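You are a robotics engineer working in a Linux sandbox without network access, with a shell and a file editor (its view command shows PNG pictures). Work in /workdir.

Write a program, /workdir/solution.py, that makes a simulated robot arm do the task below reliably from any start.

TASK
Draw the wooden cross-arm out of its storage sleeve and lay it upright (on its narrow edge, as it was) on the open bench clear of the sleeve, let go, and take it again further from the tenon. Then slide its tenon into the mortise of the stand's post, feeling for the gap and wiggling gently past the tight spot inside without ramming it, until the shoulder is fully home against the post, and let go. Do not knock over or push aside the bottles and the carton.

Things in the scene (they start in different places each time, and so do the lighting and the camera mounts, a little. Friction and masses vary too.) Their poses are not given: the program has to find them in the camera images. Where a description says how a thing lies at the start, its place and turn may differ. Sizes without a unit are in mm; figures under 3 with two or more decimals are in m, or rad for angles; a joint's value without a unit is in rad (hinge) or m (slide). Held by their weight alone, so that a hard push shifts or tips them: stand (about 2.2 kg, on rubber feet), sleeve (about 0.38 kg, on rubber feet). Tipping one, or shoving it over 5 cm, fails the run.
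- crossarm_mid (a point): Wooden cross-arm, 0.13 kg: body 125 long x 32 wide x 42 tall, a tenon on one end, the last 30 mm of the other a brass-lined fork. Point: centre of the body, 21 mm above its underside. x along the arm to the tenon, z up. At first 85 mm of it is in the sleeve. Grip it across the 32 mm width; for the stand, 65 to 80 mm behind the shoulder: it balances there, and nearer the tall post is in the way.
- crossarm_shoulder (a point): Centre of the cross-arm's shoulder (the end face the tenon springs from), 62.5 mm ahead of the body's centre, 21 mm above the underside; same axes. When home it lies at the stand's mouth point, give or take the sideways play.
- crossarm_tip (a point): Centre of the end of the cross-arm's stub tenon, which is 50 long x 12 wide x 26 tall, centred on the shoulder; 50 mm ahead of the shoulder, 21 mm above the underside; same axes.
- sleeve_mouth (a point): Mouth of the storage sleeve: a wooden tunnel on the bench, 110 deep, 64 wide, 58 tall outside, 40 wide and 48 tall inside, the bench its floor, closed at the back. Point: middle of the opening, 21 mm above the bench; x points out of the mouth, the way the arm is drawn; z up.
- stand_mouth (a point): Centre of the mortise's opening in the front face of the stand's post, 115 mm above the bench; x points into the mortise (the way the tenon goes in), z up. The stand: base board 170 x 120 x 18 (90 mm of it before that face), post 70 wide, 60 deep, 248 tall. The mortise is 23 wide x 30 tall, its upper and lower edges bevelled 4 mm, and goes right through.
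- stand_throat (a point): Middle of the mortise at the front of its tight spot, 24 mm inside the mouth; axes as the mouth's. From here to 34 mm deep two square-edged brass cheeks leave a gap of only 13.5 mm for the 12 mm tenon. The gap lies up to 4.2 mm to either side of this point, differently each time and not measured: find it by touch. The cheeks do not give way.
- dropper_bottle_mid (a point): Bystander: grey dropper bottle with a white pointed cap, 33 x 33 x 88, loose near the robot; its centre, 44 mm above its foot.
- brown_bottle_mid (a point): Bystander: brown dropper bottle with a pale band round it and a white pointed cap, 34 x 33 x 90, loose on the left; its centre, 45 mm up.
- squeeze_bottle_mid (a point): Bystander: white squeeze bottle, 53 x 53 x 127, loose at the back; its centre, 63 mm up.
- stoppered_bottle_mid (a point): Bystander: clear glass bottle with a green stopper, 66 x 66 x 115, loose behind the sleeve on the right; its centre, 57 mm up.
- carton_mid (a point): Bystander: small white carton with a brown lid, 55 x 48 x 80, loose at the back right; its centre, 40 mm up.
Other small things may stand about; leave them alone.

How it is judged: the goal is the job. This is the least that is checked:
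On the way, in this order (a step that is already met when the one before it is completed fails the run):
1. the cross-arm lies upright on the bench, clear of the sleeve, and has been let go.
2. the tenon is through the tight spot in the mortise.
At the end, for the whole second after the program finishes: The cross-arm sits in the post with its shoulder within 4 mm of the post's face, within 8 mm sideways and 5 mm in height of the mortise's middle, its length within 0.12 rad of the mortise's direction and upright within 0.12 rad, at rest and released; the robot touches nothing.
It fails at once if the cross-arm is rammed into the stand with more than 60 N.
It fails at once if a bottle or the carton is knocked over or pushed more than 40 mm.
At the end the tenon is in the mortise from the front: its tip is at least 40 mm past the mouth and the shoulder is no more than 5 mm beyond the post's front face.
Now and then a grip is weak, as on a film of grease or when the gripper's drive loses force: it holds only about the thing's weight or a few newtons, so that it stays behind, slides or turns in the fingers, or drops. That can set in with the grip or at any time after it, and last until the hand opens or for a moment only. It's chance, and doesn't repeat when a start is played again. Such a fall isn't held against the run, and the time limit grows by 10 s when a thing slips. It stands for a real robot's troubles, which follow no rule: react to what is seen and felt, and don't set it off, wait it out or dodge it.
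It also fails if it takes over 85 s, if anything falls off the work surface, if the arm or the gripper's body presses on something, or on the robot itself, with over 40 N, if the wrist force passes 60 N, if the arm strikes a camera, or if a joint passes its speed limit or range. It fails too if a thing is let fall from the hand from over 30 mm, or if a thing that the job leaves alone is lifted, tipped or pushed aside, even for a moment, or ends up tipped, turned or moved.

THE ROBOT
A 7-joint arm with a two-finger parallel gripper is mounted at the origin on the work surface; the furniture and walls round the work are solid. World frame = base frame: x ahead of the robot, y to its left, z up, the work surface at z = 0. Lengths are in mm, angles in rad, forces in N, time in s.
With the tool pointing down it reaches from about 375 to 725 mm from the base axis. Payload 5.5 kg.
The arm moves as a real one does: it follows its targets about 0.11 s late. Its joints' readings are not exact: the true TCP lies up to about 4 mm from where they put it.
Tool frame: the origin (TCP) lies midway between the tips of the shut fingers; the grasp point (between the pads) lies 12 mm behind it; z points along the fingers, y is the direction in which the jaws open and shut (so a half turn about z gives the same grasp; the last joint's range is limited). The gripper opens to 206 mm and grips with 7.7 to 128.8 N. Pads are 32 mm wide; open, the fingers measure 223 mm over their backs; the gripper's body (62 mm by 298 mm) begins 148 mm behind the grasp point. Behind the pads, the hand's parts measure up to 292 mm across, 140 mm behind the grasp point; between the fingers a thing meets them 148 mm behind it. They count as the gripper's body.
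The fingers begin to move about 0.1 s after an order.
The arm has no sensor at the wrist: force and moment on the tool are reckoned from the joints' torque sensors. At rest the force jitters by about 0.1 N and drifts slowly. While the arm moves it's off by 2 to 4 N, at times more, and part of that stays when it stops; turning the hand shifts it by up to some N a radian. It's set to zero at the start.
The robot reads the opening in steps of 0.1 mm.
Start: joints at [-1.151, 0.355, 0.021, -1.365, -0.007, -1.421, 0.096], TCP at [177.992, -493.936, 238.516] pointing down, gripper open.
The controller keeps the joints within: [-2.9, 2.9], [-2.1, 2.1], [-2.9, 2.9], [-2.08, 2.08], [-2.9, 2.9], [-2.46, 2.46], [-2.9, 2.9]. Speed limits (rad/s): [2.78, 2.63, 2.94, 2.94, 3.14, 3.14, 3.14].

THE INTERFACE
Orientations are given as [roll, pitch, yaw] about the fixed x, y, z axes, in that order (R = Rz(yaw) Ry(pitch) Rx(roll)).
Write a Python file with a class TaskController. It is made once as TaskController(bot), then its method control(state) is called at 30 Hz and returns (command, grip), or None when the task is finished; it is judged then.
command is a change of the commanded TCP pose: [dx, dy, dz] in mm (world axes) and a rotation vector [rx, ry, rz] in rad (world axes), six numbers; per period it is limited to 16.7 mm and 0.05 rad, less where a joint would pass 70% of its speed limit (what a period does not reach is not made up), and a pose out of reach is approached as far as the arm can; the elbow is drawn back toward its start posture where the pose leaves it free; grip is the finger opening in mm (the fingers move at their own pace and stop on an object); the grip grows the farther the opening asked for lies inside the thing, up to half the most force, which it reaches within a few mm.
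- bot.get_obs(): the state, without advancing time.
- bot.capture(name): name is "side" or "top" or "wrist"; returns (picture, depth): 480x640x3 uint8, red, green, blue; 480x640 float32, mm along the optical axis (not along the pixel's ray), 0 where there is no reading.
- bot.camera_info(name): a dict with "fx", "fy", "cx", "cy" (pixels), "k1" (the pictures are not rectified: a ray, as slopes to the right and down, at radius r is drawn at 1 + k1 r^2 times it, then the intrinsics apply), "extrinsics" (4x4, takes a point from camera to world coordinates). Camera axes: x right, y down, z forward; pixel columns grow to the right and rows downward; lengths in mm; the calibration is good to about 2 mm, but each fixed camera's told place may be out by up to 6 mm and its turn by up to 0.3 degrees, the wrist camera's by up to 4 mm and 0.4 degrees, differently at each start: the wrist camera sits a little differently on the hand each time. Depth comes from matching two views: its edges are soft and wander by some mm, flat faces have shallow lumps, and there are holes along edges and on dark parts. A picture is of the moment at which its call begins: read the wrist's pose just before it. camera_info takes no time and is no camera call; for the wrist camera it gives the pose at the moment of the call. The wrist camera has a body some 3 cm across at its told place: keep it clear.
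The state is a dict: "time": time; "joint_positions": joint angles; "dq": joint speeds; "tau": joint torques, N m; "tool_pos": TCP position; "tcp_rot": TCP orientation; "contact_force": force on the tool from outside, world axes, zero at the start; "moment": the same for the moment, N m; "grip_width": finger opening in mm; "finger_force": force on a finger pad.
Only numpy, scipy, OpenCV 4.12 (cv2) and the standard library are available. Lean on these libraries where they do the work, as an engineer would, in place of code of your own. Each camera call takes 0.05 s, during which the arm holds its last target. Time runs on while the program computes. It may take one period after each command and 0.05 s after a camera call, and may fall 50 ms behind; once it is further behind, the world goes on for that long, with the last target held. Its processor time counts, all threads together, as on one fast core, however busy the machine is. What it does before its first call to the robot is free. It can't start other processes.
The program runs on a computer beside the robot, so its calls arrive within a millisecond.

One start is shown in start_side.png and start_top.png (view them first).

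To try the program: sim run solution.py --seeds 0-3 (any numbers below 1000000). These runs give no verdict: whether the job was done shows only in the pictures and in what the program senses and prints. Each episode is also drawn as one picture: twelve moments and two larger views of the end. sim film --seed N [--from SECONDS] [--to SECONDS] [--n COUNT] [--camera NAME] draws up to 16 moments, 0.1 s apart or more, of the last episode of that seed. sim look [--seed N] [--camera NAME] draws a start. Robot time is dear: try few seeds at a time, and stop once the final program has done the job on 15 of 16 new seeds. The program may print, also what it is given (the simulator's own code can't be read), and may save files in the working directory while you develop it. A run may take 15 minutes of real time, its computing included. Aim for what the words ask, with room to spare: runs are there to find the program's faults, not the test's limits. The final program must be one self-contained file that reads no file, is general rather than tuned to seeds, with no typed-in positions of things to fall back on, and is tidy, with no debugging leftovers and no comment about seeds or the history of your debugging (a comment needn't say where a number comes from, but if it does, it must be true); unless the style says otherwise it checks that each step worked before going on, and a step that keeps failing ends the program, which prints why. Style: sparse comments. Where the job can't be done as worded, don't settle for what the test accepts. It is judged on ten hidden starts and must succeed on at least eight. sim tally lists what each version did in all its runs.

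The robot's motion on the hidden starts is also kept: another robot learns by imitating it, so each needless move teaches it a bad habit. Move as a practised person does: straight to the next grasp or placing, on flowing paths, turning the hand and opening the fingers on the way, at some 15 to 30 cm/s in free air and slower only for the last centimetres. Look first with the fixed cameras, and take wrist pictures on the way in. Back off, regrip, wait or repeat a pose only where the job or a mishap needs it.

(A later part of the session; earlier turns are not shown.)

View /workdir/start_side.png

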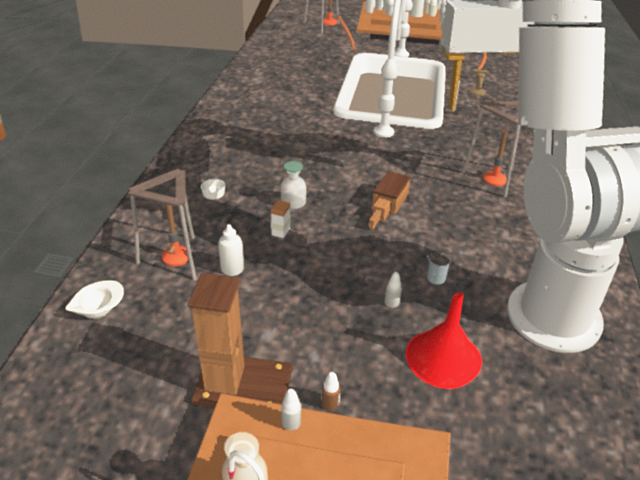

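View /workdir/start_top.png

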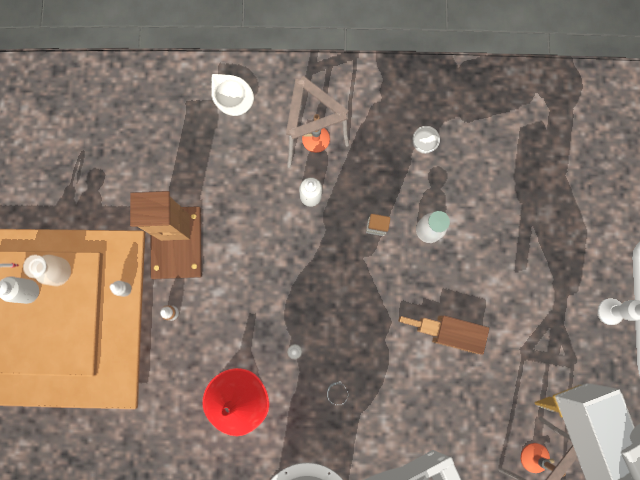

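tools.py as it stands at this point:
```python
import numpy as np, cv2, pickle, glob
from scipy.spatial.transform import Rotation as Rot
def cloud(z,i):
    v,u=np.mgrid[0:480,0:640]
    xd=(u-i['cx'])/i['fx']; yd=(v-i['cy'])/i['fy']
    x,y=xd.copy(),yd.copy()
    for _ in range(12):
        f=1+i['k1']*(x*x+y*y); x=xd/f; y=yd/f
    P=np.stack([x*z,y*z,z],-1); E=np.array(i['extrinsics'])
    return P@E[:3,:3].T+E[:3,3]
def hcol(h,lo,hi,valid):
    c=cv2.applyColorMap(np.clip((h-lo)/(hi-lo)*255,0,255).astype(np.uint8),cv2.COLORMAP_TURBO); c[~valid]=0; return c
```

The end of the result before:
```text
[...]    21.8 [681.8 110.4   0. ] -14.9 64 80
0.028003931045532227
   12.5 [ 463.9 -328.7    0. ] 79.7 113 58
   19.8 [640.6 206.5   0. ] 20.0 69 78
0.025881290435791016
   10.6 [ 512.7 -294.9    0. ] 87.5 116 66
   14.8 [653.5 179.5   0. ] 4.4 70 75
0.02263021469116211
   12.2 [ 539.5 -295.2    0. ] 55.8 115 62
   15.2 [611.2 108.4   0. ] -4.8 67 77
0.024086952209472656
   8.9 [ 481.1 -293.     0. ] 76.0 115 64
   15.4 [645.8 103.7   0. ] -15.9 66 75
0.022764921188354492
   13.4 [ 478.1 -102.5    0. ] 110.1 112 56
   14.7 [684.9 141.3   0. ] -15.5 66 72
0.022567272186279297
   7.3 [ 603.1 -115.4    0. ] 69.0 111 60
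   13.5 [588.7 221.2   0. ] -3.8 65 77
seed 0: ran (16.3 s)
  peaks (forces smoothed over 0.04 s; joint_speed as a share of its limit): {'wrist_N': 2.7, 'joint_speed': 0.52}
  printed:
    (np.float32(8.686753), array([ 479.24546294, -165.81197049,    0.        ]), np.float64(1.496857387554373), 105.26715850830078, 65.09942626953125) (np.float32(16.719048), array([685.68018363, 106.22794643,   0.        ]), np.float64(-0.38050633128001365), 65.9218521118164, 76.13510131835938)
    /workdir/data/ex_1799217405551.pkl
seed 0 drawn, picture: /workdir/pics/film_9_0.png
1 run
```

```bash
cd /workdir; python3 -c "
from tools import *
log,pics=pickle.load(open(sorted(glob.glob('data/ex_*'))[-1],'rb'))
W=[p for p in pics if p[1]=='wrist']
print([(p[0],p[5]['tool_pos'].round()) for p in W])
I=[p[3][...,::-1] for p in W]
I+= [I[0]*0]*(12-len(I))
cv2.imwrite('m.png',np.vstack([np.hstack(I[k:k+3]) for k in (0,3,6,9)]))
I=[hcol(cloud(p[4],p[2])[...,2],-10,130,p[4]>0) for p in W]
I+= [I[0]*0]*(12-len(I))
cv2.imwrite('m2.png',np.vstack([np.hstack(I[k:k+3]) for k in (0,3,6,9)]))
np.set_printoptions(precision=2,suppress=True,linewidth=200)
for st,p,y in log[::6]: print(round(st['time'],2),p,st['tool_pos']-p,round(st['tcp_rot'][2]-y,4),st['contact_force'],st['moment'],st['grip_width'])
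"
```

View /workdir/m.png

View /workdir/m2.png

View /workdir/pics/film_9_0.png

```text
[('move', array([ 428., -206.,  242.])), ('move', array([ 473., -155.,  193.])), ('h150', array([ 480., -144.,  150.])), ('move', array([ 487., -146.,  138.])), ('h75', array([ 481., -144.,   76.])), ('move', array([492., -27., 159.])), ('move', array([511., 108., 160.])), ('move', array([524., 158., 134.])), ('s160', array([538., 167., 106.])), ('s125', array([571., 153., 106.])), ('s100', array([593., 143., 106.]))]
0.0 [ 177.9  -493.52  238.16] [-0.02 -0.02 -0.06] -0.0009 [0. 0. 0.] [-0. -0. -0.] 205.547
0.25 [ 178.97 -492.42  240.79] [-1.09 -1.13 -2.69] -0.0326 [-0.35 -0.27 -0.27] [-0.04  0.07 -0.02] 189.81799999999998
0.45 [ 182.79 -488.29  246.59] [-1.84 -1.97 -5.9 ] -0.0653 [-1.5  -1.39 -1.1 ] [-0.25  0.31 -0.07] 139.956
0.65 [ 191.63 -478.43  254.27] [-5.29 -7.31 -6.06] -0.0963 [-1.63 -0.6  -1.26] [-0.13  0.32 -0.01] 88.703
0.85 [ 207.67 -460.23  262.29] [-12.11 -17.25  -3.98] -0.1284 [-2.68 -1.2  -0.  ] [-0.13  0.44  0.02] 60.669000000000004
1.05 [ 232.08 -432.29  269.03] [-18.03 -23.62  -3.24] -0.1493 [-3.82 -1.08 -0.9 ] [-0.17  0.68  0.05] 60.026999999999994
1.25 [ 264.43 -395.02  272.99] [-22.79 -29.69  -1.08] -0.1639 [-4.97 -2.62  0.1 ] [-0.41  0.83  0.08] 60.026999999999994
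1.45 [ 302.74 -350.75  272.88] [-26.97 -32.81   1.91] -0.1729 [-5.48 -2.53 -0.38] [-0.41  0.95  0.16] 60.026999999999994
1.65 [ 343.73 -303.26  267.85] [-29.64 -32.95   5.42] -0.1759 [-4.83 -2.36 -0.97] [-0.52  0.86  0.19] 60.026999999999994
1.85 [ 383.55 -257.05  257.6 ] [-28.   -31.71   9.05] -0.1731 [-6.43 -4.41 -0.14] [-0.8   1.15  0.32] 60.026999999999994
2.05 [ 418.54 -216.4   242.48] [-23.71 -27.89  14.98] -0.165 [-6.3  -4.78 -0.3 ] [-0.91  1.15  0.36] 60.026999999999994
2.25 [ 446.   -184.46  223.58] [-17.82 -21.93  18.12] -0.1519 [-7.45 -6.03  0.46] [-1.08  1.35  0.47] 60.026999999999994
2.5 [ 464.75 -162.64  202.68] [-11.93 -16.33  19.27] -0.1349 [-6.47 -8.51 -0.51] [-1.48  1.08  0.45] 60.026999999999994
2.7 [ 475.34 -150.32  182.16] [-6.36 -9.28 18.3 ] -0.1124 [-5.81 -7.84 -0.66] [-1.44  1.03  0.5 ] 60.026999999999994
2.95 [ 479.77 -145.15  164.76] [-1.5  -1.8  14.72] -0.0741 [-4.8  -8.38  1.44] [-1.44  0.89  0.46] 60.026999999999994
3.15 [ 480.82 -143.93  153.27] [ 0.98 -0.   11.67] -0.0468 [-3.81 -9.37 -0.67] [-1.65  0.69  0.49] 60.026999999999994
3.35 [ 480.87 -143.87  150.  ] [ 0.97 -0.21  5.15] -0.0099 [-4.35 -8.94  0.63] [-1.53  0.81  0.47] 60.026999999999994
3.55 [ 480.87 -143.87  150.  ] [-2.04 -2.31  0.76] 0.001 [-5.08 -8.45  0.35] [-1.41  0.89  0.43] 60.026999999999994
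3.75 [ 480.87 -143.87  149.51] [-1.21 -0.6   0.64] 0.0012 [-5.24 -8.66 -0.87] [-1.52  0.88  0.47] 60.026999999999994
4.0 [ 480.87 -143.87  130.56] [ 3.58 -0.97 17.28] 0.0004 [-6.09 -8.02  1.91] [-1.42  1.07  0.46] 60.026999999999994
4.25 [ 480.87 -143.87   99.36] [-0.51 -0.42 18.32] -0.0006 [-4.62 -8.9   1.08] [-1.53  0.75  0.45] 60.026999999999994
4.45 [ 480.87 -143.87   76.91] [ 0.94  0.2  13.53] -0.0006 [-3.85 -9.07 -0.91] [-1.6   0.67  0.47] 60.026999999999994
4.65 [ 480.87 -143.87   75.  ] [-1.98 -0.16 -1.13] 0.0008 [-3.85 -9.44  0.33] [-1.61  0.75  0.49] 60.026999999999994
4.85 [ 480.87 -143.87   75.  ] [-1.99  0.02 -0.38] 0.0004 [-4.98 -9.19 -0.36] [-1.58  0.84  0.5 ] 60.026999999999994
5.1 [ 480.87 -143.81   77.82] [ 0.55 -0.69 -1.76] 0.0144 [-5.8  -8.97 -1.16] [-1.56  0.96  0.48] 60.026999999999994
5.3 [ 481.01 -141.65   90.95] [  0.59  -2.23 -11.07] 0.054 [-4.67 -9.   -1.9 ] [-1.58  0.74  0.48] 60.026999999999994
5.5 [ 481.66 -131.59  110.72] [ -0.52  -8.57 -16.6 ] 0.086 [-4.96 -9.71 -2.47] [-1.68  0.74  0.51] 60.026999999999994
5.7 [ 483.33 -107.85  132.04] [ -0.66 -18.74 -16.54] 0.1108 [ -5.32 -10.36  -2.07] [-1.81  0.82  0.52] 60.026999999999994
5.9 [486.49 -68.44 150.28] [ -1.26 -29.48 -13.73] 0.1285 [ -6.24 -10.08  -0.46] [-1.69  1.05  0.51] 60.026999999999994
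6.1 [491.4  -16.61 162.04] [ -2.13 -36.98  -8.86] 0.14 [-6.59 -6.61 -1.32] [-1.21  1.1   0.42] 60.026999999999994
6.35 [498.03  40.06 165.55] [ -1.32 -31.8   -0.49] 0.1374 [-5.96 -6.29 -0.02] [-1.07  1.04  0.37] 60.026999999999994
6.55 [506.07  92.18 160.82] [ -3.   -34.92   6.13] 0.1406 [-7.51 -5.12 -0.02] [-0.9   1.27  0.36] 60.026999999999994
6.75 [514.85 131.89 149.52] [ -4.29 -23.67  10.15] 0.1347 [-6.75 -2.61  0.04] [-0.55  1.21  0.31] 60.026999999999994
7.0 [523.47 155.55 134.59] [ -7.03 -14.35  11.9 ] 0.1124 [-7.18 -2.99 -0.2 ] [-0.57  1.25  0.27] 60.026999999999994
7.25 [530.82 164.93 119.81] [-4.12 -2.4   7.67] 0.0634 [-4.16 -0.33 -1.93] [-0.19  0.78  0.16] 60.026999999999994
7.45 [535.71 166.05 109.17] [-4.17 -0.5   8.11] 0.0531 [-4.55 -1.99 -0.64] [-0.41  0.82  0.12] 60.026999999999994
7.65 [537.12 165.65 106.  ] [-1.46 -0.06  2.24] 0.0126 [-3.67 -0.31 -0.55] [-0.04  0.65  0.13] 60.026999999999994
7.85 [537.12 165.65 106.  ] [0.29 0.49 1.17] 0.0001 [-3.82 -0.05 -0.18] [-0.02  0.68  0.14] 60.026999999999994
8.05 [537.23 165.61 106.  ] [0.42 1.77 0.03] -0.0004 [-3.34  0.17 -0.15] [-0.02  0.61  0.13] 60.026999999999994
8.3 [541.61 163.86 106.  ] [-4.34  0.8  -1.11] -0.0006 [-3.83  0.53  0.35] [0.07 0.69 0.16] 60.026999999999994
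8.5 [550.14 160.44 106.  ] [-5.07  2.43  1.72] -0.0015 [-4.65  0.14 -0.35] [-0.03  0.85  0.18] 60.026999999999994
8.7 [559.72 156.61 106.  ] [-4.09  2.51  2.39] -0.0012 [-5.52 -0.08  0.01] [-0.03  1.    0.22] 60.026999999999994
8.9 [567.21 153.61 106.  ] [-4.02  1.17  0.2 ] -0.001 [-5.44 -0.01 -0.73] [-0.02  0.97  0.21] 60.026999999999994
9.1 [569.62 152.65 106.  ] [-0.28 -0.15  0.39] -0.0008 [-6.13 -1.03 -0.57] [-0.21  1.11  0.21] 60.026999999999994
9.3 [569.62 152.65 106.  ] [ 0.61 -0.22  0.29] 0.001 [-6.19 -0.99 -0.14] [-0.18  1.09  0.21] 60.026999999999994
9.5 [569.64 152.64 106.  ] [0.92 0.28 0.09] 0.0017 [-5.97 -1.08 -0.45] [-0.22  1.04  0.2 ] 60.026999999999994
9.75 [570.49 152.3  106.  ] [-0.29 -0.02 -0.6 ] 0.0004 [-5.67 -1.61 -0.17] [-0.29  0.98  0.17] 60.026999999999994
9.95 [572.42 151.53 106.  ] [-2.18 -0.11 -0.96] 0.0003 [-5.34 -1.47  0.47] [-0.26  0.92  0.16] 60.026999999999994
10.15 [575.13 150.45 106.  ] [-4.12 -0.55 -0.49] -0.0004 [-5.43 -0.87 -0.08] [-0.15  0.92  0.17] 60.026999999999994
10.35 [578.35 149.16 106.  ] [-1.3   0.63  3.01] -0.0016 [-5.5  -1.73 -0.02] [-0.32  0.99  0.16] 60.026999999999994
10.55 [581.81 147.78 106.  ] [-1.8   0.59  1.68] -0.0009 [-5.69 -0.53  0.05] [-0.11  1.    0.2 ] 60.026999999999994
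10.75 [585.21 146.41 106.  ] [-2.14  0.42  0.41] -0.0004 [-5.62 -0.53  0.53] [-0.08  0.96  0.2 ] 60.026999999999994
10.95 [588.3  145.18 106.  ] [-1.75  0.37  0.49] -0.0002 [-5.61 -0.18  0.1 ] [-0.04  0.99  0.21] 60.026999999999994
11.15 [590.78 144.19 106.  ] [-1.38  0.2   0.43] -0.0001 [-6.   -0.44 -0.5 ] [-0.11  1.06  0.21] 60.026999999999994
11.35 [592.38 143.55 106.  ] [-0.78 -0.04  0.4 ] -0.0001 [-6.61 -0.38 -0.95] [-0.12  1.19  0.24] 60.026999999999994
11.55 [592.83 143.37 106.  ] [-0.03 -0.33  0.4 ] 0.0 [-6.31 -0.26 -1.07] [-0.1   1.15  0.23] 60.026999999999994
11.75 [592.83 143.37 106.  ] [ 0.24 -0.33  0.34] 0.0009 [-6.28 -0.43 -0.88] [-0.11  1.12  0.23] 60.026999999999994
11.95 [592.84 143.38 106.  ] [ 0.44 -0.22  0.24] 0.0012 [-5.92 -0.39 -1.06] [-0.11  1.07  0.21] 60.026999999999994
12.2 [593.04 143.88 106.  ] [ 0.45 -0.69  0.18] 0.0002 [-5.92 -0.49 -0.99] [-0.13  1.08  0.22] 60.026999999999994
12.4 [593.43 144.85 106.  ] [ 0.16 -0.95  0.09] 0.0001 [-6.16 -0.56 -0.88] [-0.14  1.09  0.22] 60.026999999999994
12.6 [593.87 145.95 106.  ] [-0.86 -1.38  0.01] -0.0001 [-5.03 -0.6  -0.75] [-0.14  0.92  0.18] 60.026999999999994
12.8 [594.21 146.81 106.  ] [-1.07 -1.4   0.23] -0.0002 [-4.79 -0.47 -0.99] [-0.13  0.86  0.16] 60.026999999999994
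13.0 [594.31 147.07 106.  ] [ 0.28 -0.53  1.15] -0.0001 [-4.67 -1.24 -0.75] [-0.26  0.85  0.15] 60.026999999999994
13.2 [594.12 146.6  106.  ] [0.53 0.45 1.13] 0.0006 [-4.68 -1.09 -0.62] [-0.24  0.85  0.13] 60.026999999999994
13.4 [593.72 145.58 106.  ] [1.22 0.7  1.12] -0.0004 [-5.28 -1.07 -0.64] [-0.22  0.95  0.17] 60.026999999999994
13.6 [593.18 144.23 106.  ] [1.27 0.68 0.62] -0.0018 [-4.66 -0.52 -0.04] [-0.11  0.83  0.16] 60.026999999999994
13.8 [592.59 142.75 106.  ] [-1.53 -0.17 -1.59] -0.0008 [-3.6  -0.51 -0.16] [-0.09  0.61  0.12] 60.026999999999994
14.0 [592.03 141.36 106.  ] [-0.75  0.02 -1.18] -0.0003 [-4.49  0.19 -0.26] [0.01 0.79 0.18] 60.026999999999994
14.2 [591.6  140.27 106.  ] [0.13 0.1  0.29] -0.0002 [-4.91  0.21 -0.64] [-0.01  0.89  0.19] 60.026999999999994
14.4 [591.36 139.7  106.  ] [ 0.1  -0.32  0.37] -0.0003 [-4.85  0.1  -0.59] [-0.02  0.87  0.19] 60.026999999999994
14.6 [591.35 139.65 106.  ] [-0.   -0.22  0.35] -0.0 [-4.92 -0.09 -0.53] [-0.07  0.89  0.18] 60.026999999999994
14.8 [591.35 139.65 106.  ] [ 0.11 -0.27  0.4 ] 0.0004 [-4.82 -0.26 -0.76] [-0.09  0.87  0.18] 60.026999999999994
```

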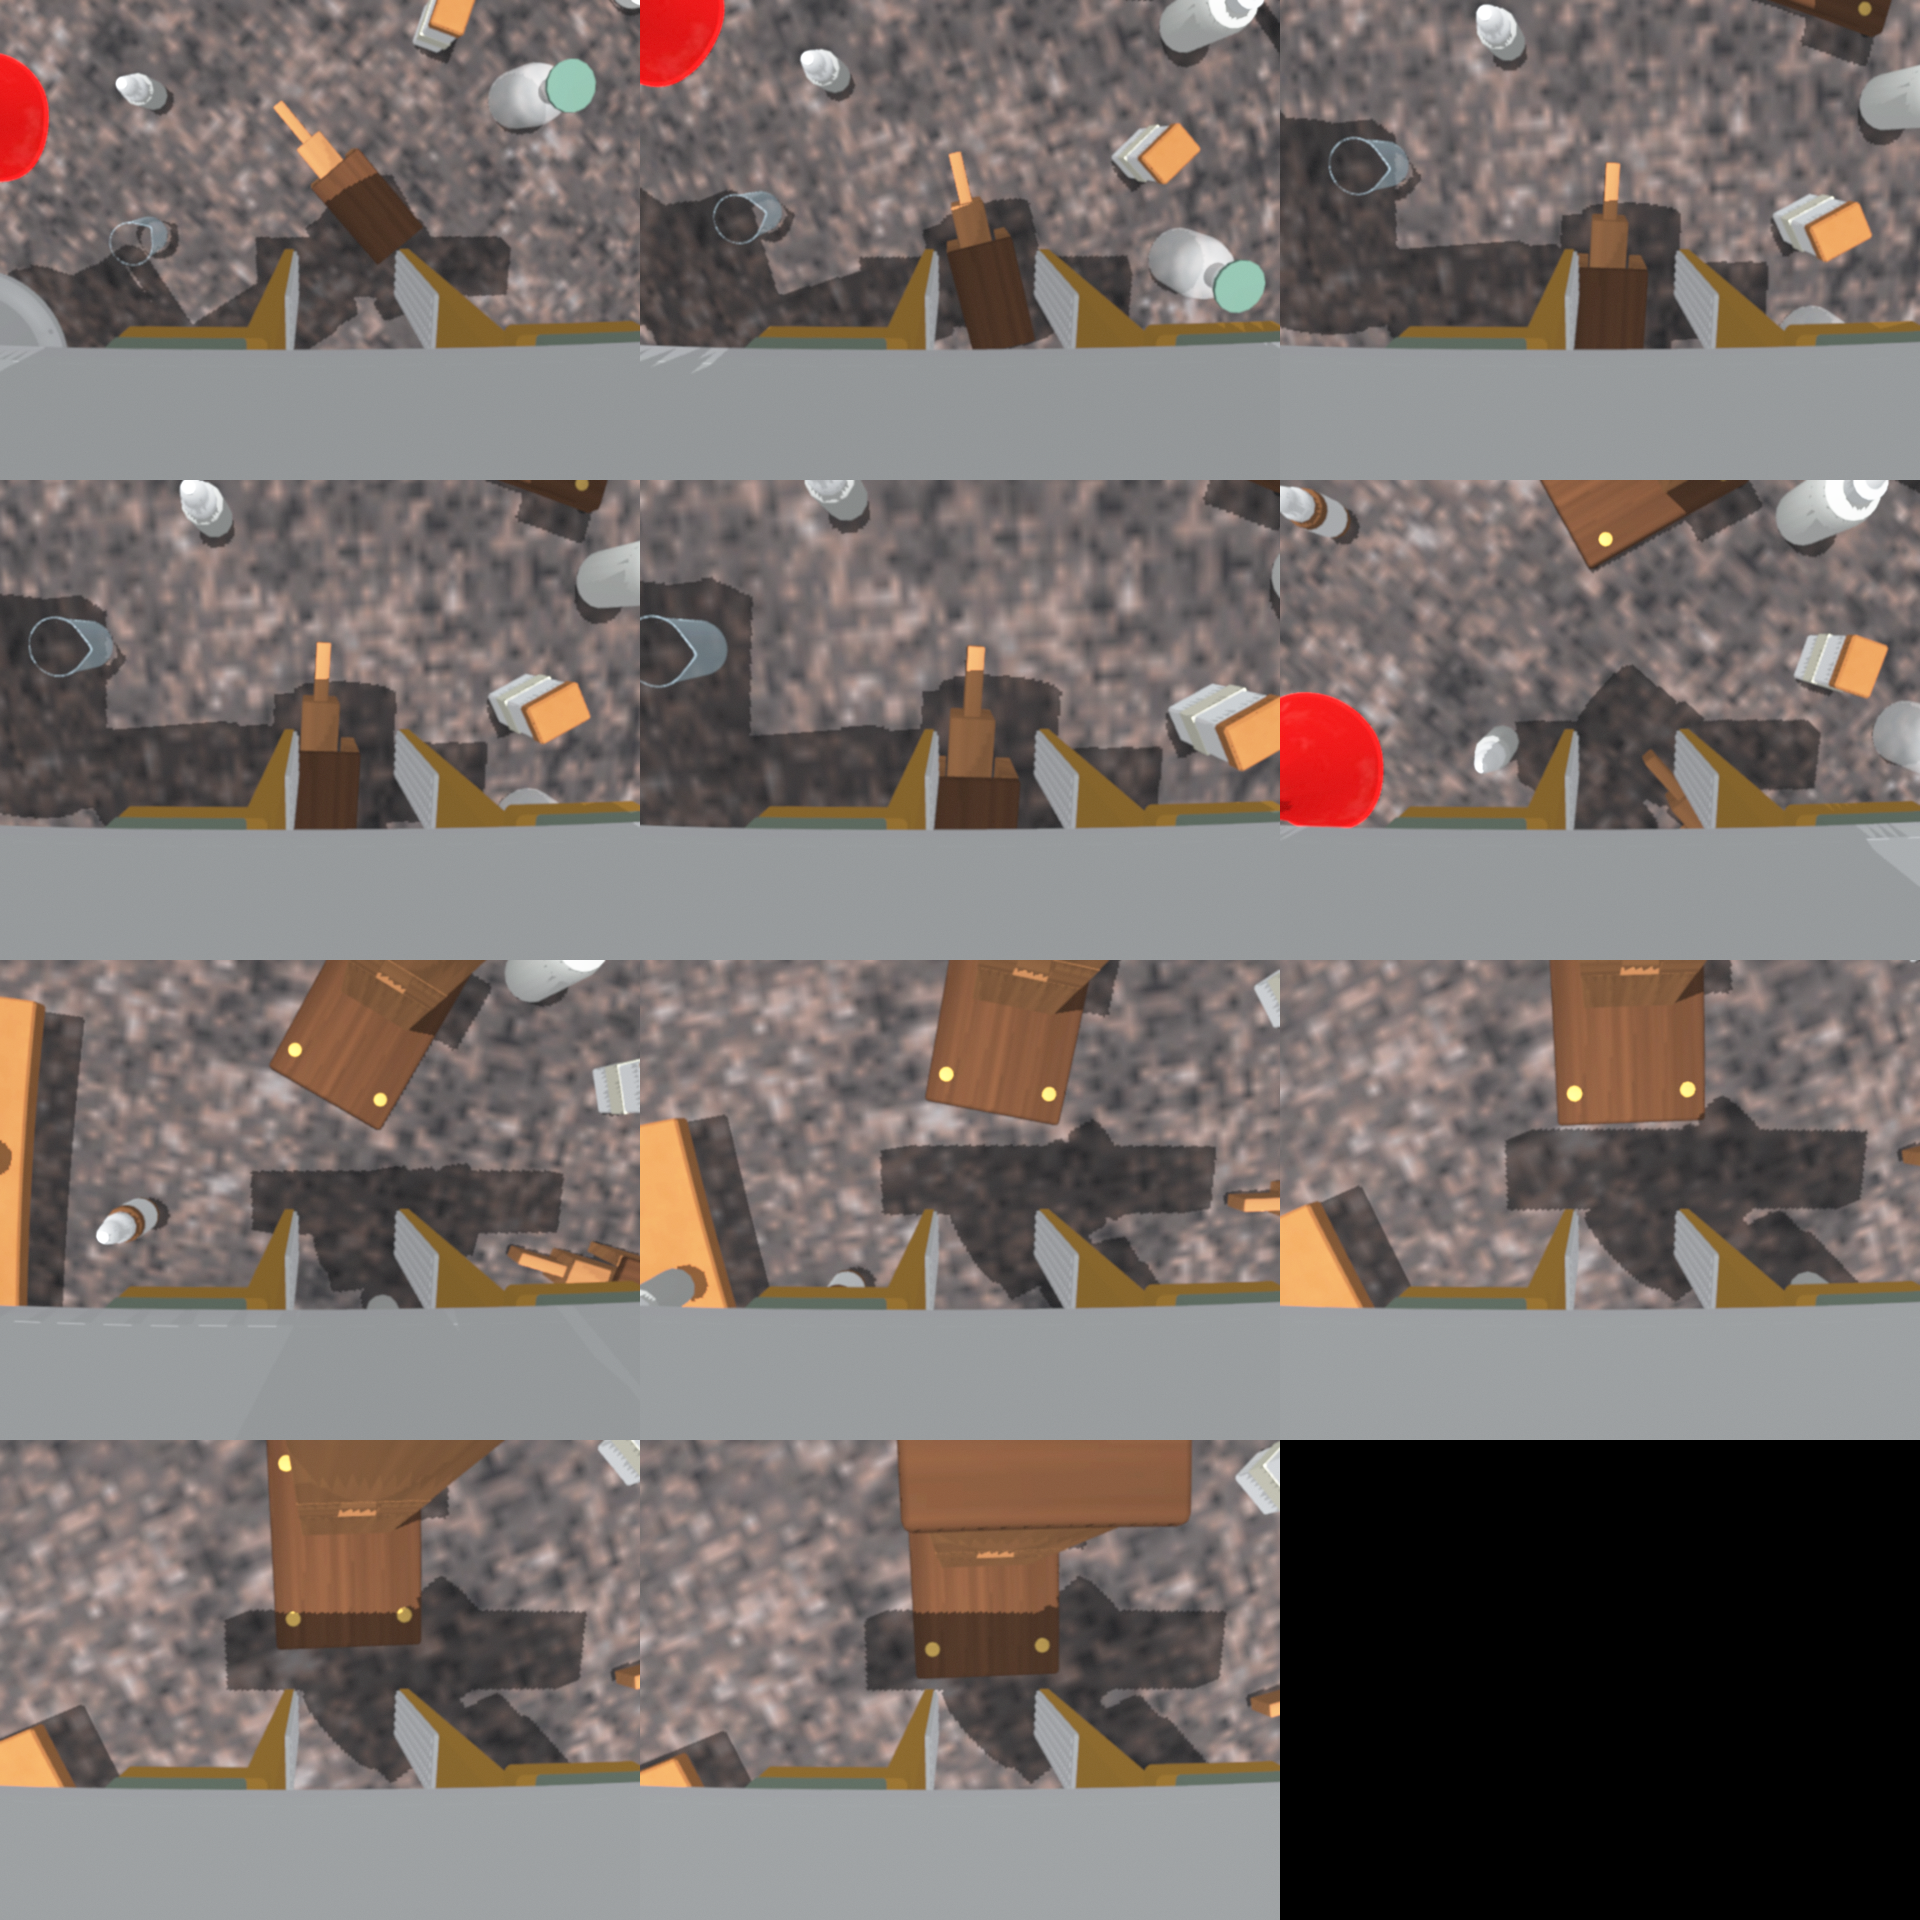

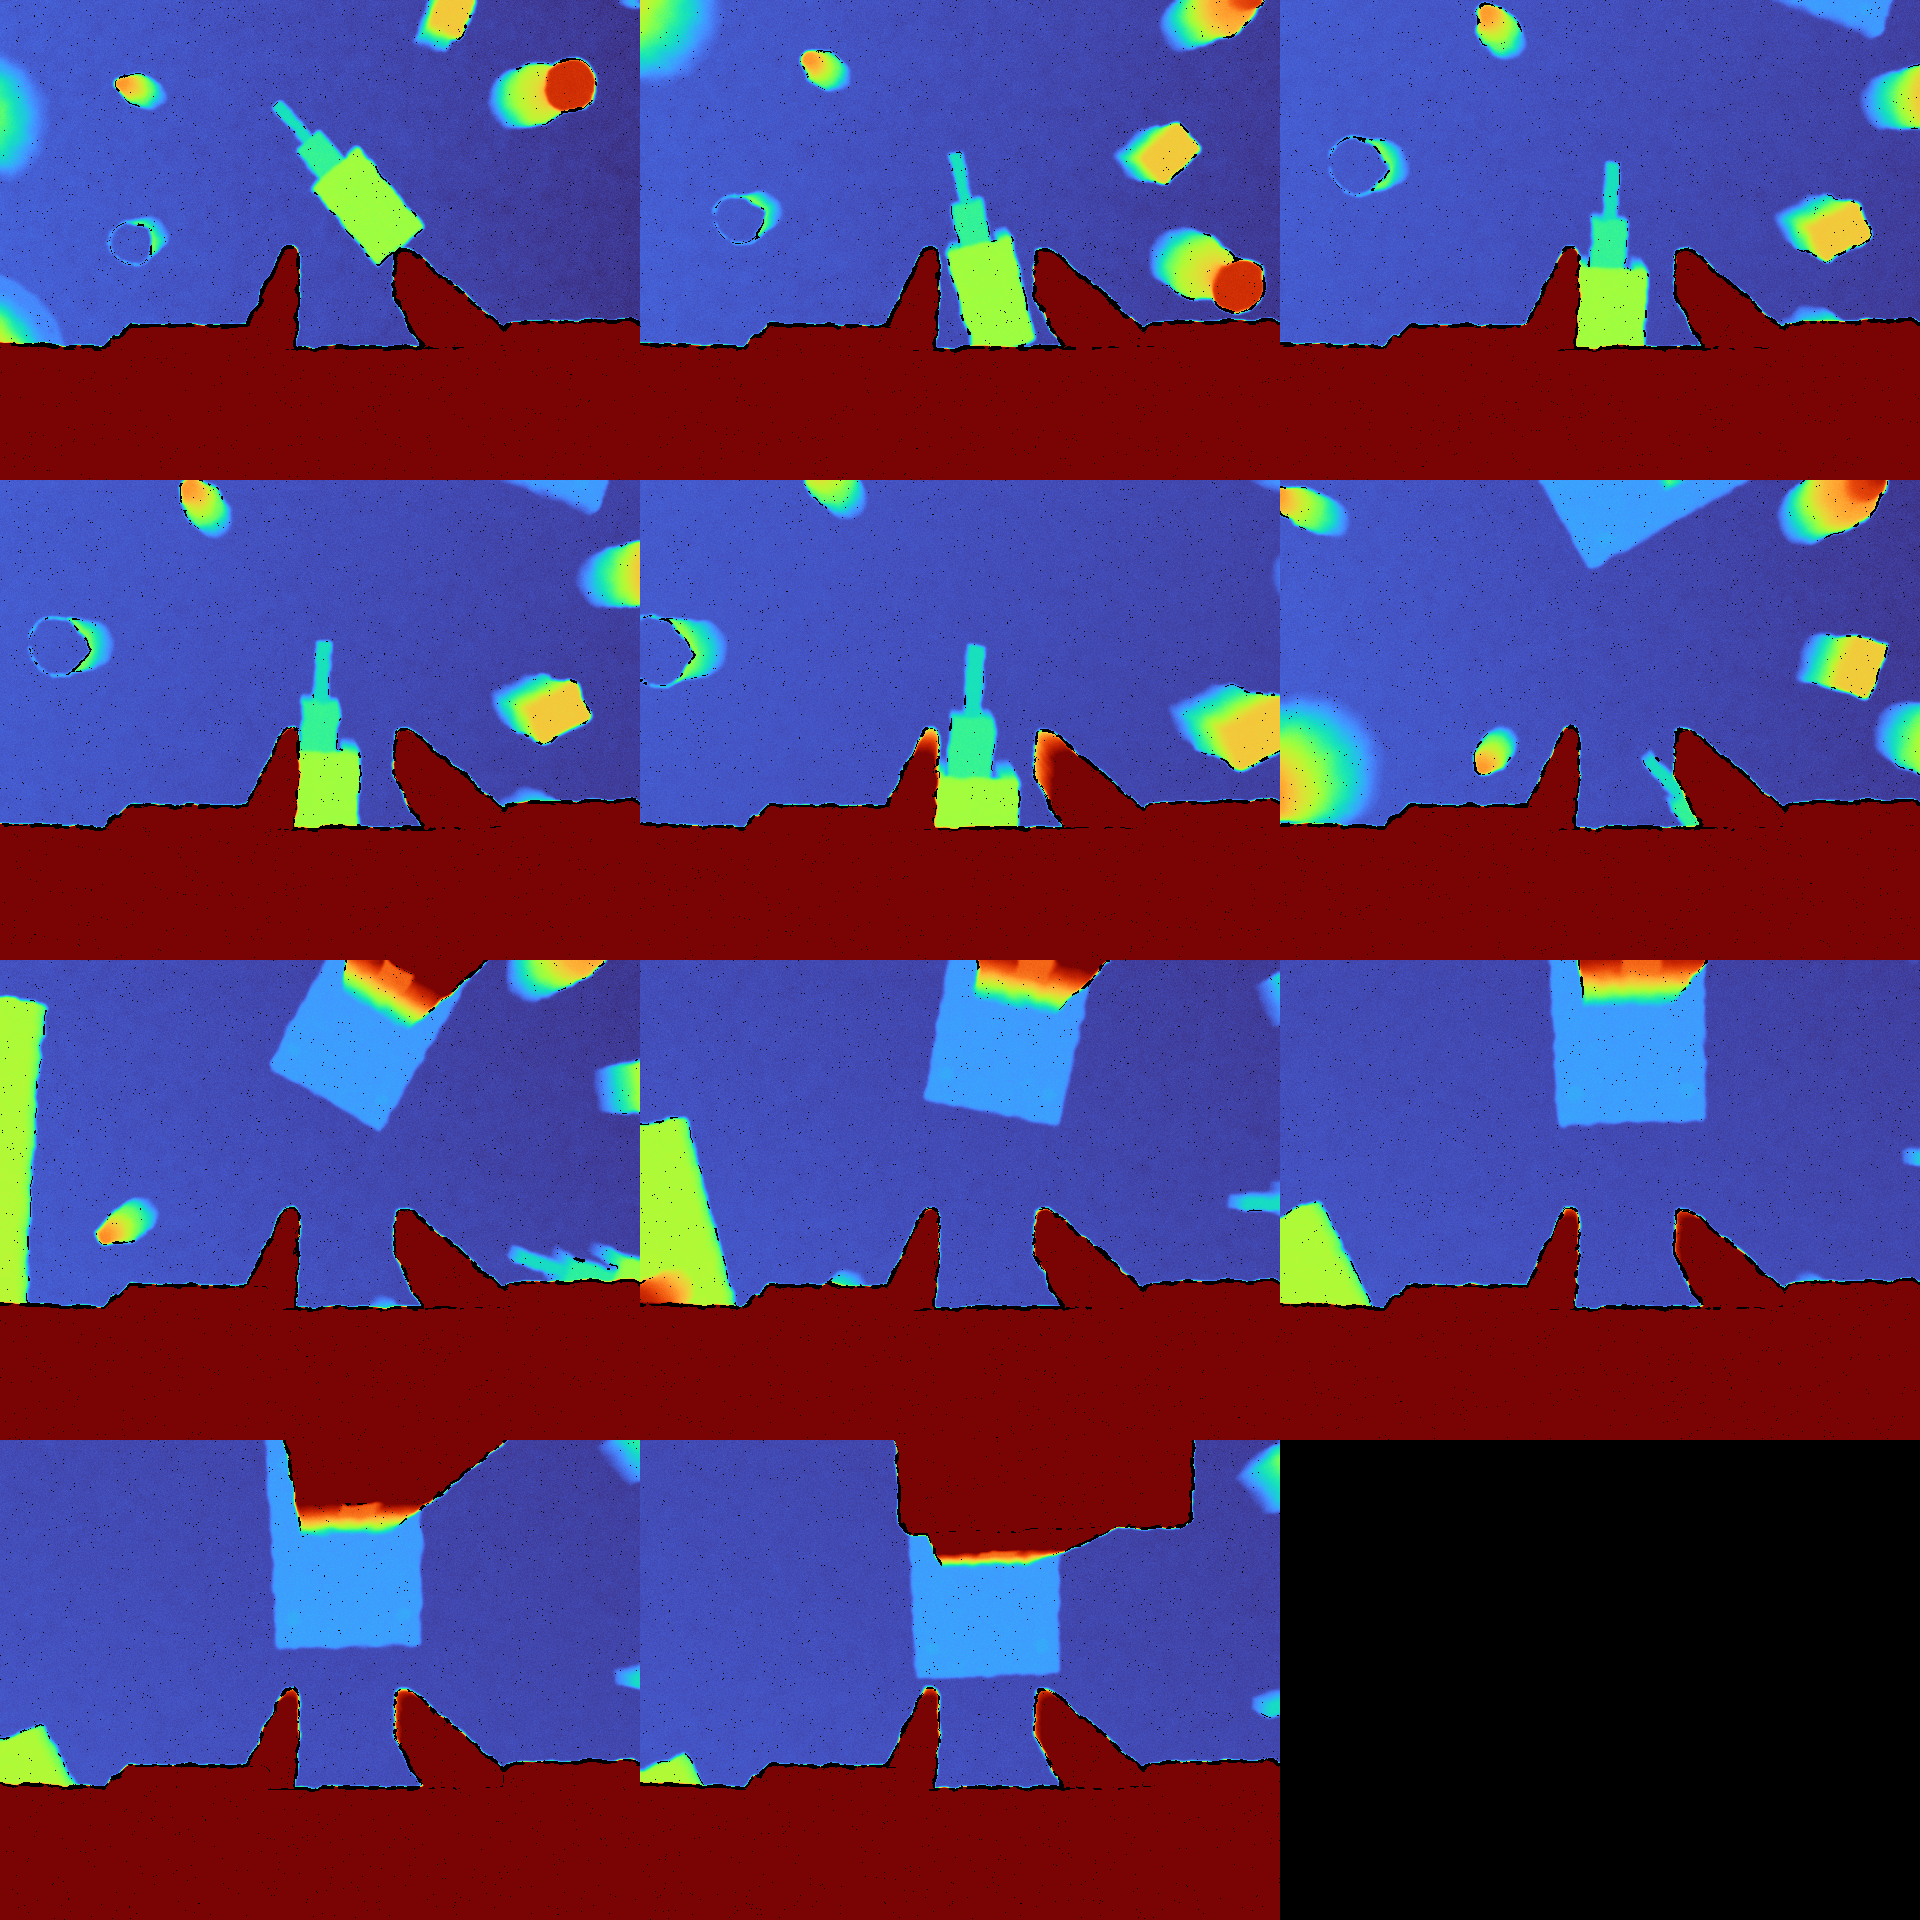

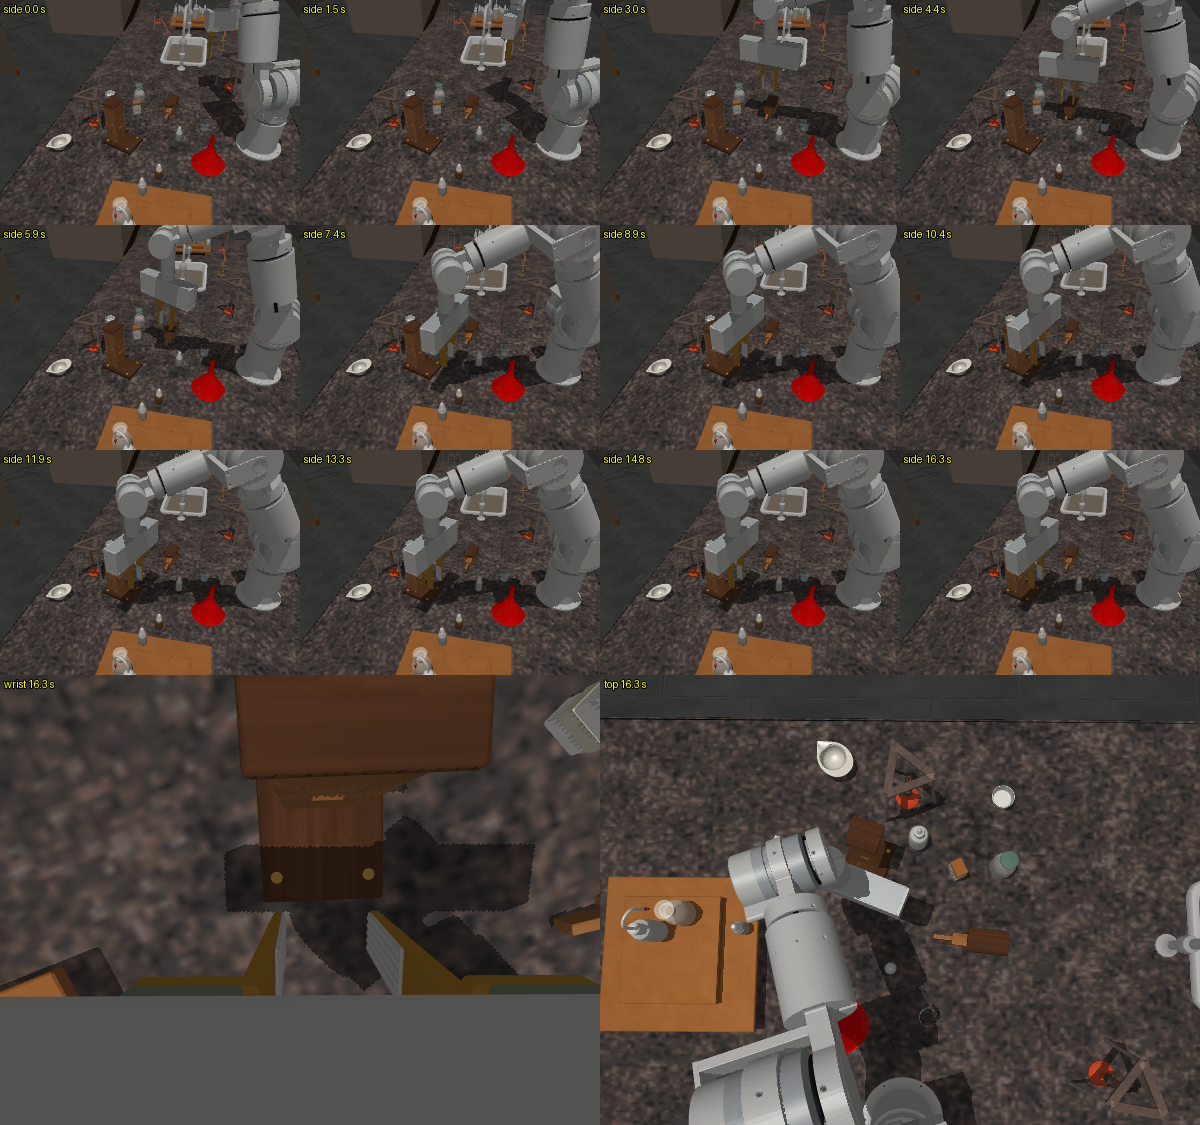

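```bash
cd /workdir; cat >> tools.py <<'E'
def plot(t,panels,fn='m.png',W=1800,h=220):
    ims=[]; cols=[(0,0,220),(0,150,0),(220,0,0),(0,150,200),(200,0,200),(0,0,0),(150,150,0)]
    t=np.asarray(t)
    for name,Y in panels:
        Y=np.asarray(Y,float).reshape(len(t),-1); im=np.full((h,W,3),255,np.uint8)
        lo,hi=np.nanmin(Y),np.nanmax(Y); hi+=1e-6
        X=60+(t-t[0])/(t[-1]-t[0])*(W-70)
        stp=.5 if t[-1]-t[0]<15 else 1
        for s in np.arange(np.ceil(t[0]),t[-1],stp):
            x=int(60+(s-t[0])/(t[-1]-t[0])*(W-70)); cv2.line(im,(x,0),(x,h),(225,225,225)); cv2.putText(im,'%g'%s,(x,h-2),0,.35,(0,0,0))
        for v in np.linspace(lo,hi,5):
            y=int(h-15-(v-lo)/(hi-lo)*(h-30)); cv2.line(im,(60,y),(W,y),(225,225,225)); cv2.putText(im,'%.2f'%v,(0,y+4),0,.4,(0,0,0))
        for k in range(Y.shape[1]):
            cv2.polylines(im,[np.c_[X,h-15-(Y[:,k]-lo)/(hi-lo)*(h-30)].astype(np.int32)],False,cols[k],1,cv2.LINE_AA)
        cv2.putText(im,name,(70,14),0,.5,(0,0,0)); im[-1]=0; ims.append(im)
    cv2.imwrite(fn,np.vstack(ims))
E
python3 -c "
from tools import *
np.set_printoptions(precision=4,suppress=True,linewidth=200)
log,pics=pickle.load(open(sorted(glob.glob('data/ex_*'))[-1],'rb'))
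g=lambda k:np.array([l[0][k] for l in log])
t=g('time');F=g('contact_force');M=g('moment');C=np.array([l[1] for l in log]);P=g('tool_pos')
for lo,hi in ((0.5,15),(8,15),(3.3,5)):
  m=(t>lo)&(t<hi);A=np.c_[F,np.ones(len(t))];c=np.linalg.lstsq(A[m],M[m],rcond=None)[0];print(c.T,np.std((M-A@c)[m],0))
m=t>7.6
A=np.c_[F,np.ones(len(t))];c=np.linalg.lstsq(A[m],M[m],rcond=None)[0]
tau=g('tau');q=g('joint_positions')
plot(t[m],[('cmd-start',(C-C[m][0])[m]),('err',(P-C)[m]),('F',F[m]),('M',M[m]),('Mres',(M-A@c)[m]),('tau567',(tau-tau[m][0])[m][:,4:]),('tau1234',(tau-tau[m][0])[m][:,:4]),('dq',g('dq')[m])])
print(q[-1])
"
```

View /workdir/m.png

```text
[[ 0.0099  0.1701  0.0185  0.0275]
 [-0.1656  0.0041  0.0074  0.0697]
 [-0.0313 -0.0354 -0.0004 -0.0108]] [0.0356 0.0334 0.0455]
[[-0.0033  0.1722  0.0371 -0.0305]
 [-0.1748 -0.0001 -0.0268  0.0036]
 [-0.0409  0.0307  0.0014 -0.0158]] [0.0126 0.0172 0.0071]
[[ 0.0114  0.1671  0.0084  0.0016]
 [-0.1298 -0.0001  0.0249  0.2102]
 [-0.0143 -0.0545 -0.0014 -0.081 ]] [0.0198 0.0269 0.0098]
[ 0.2775  0.6029  0.0517 -1.3394 -0.0315 -1.2     0.7116]
```

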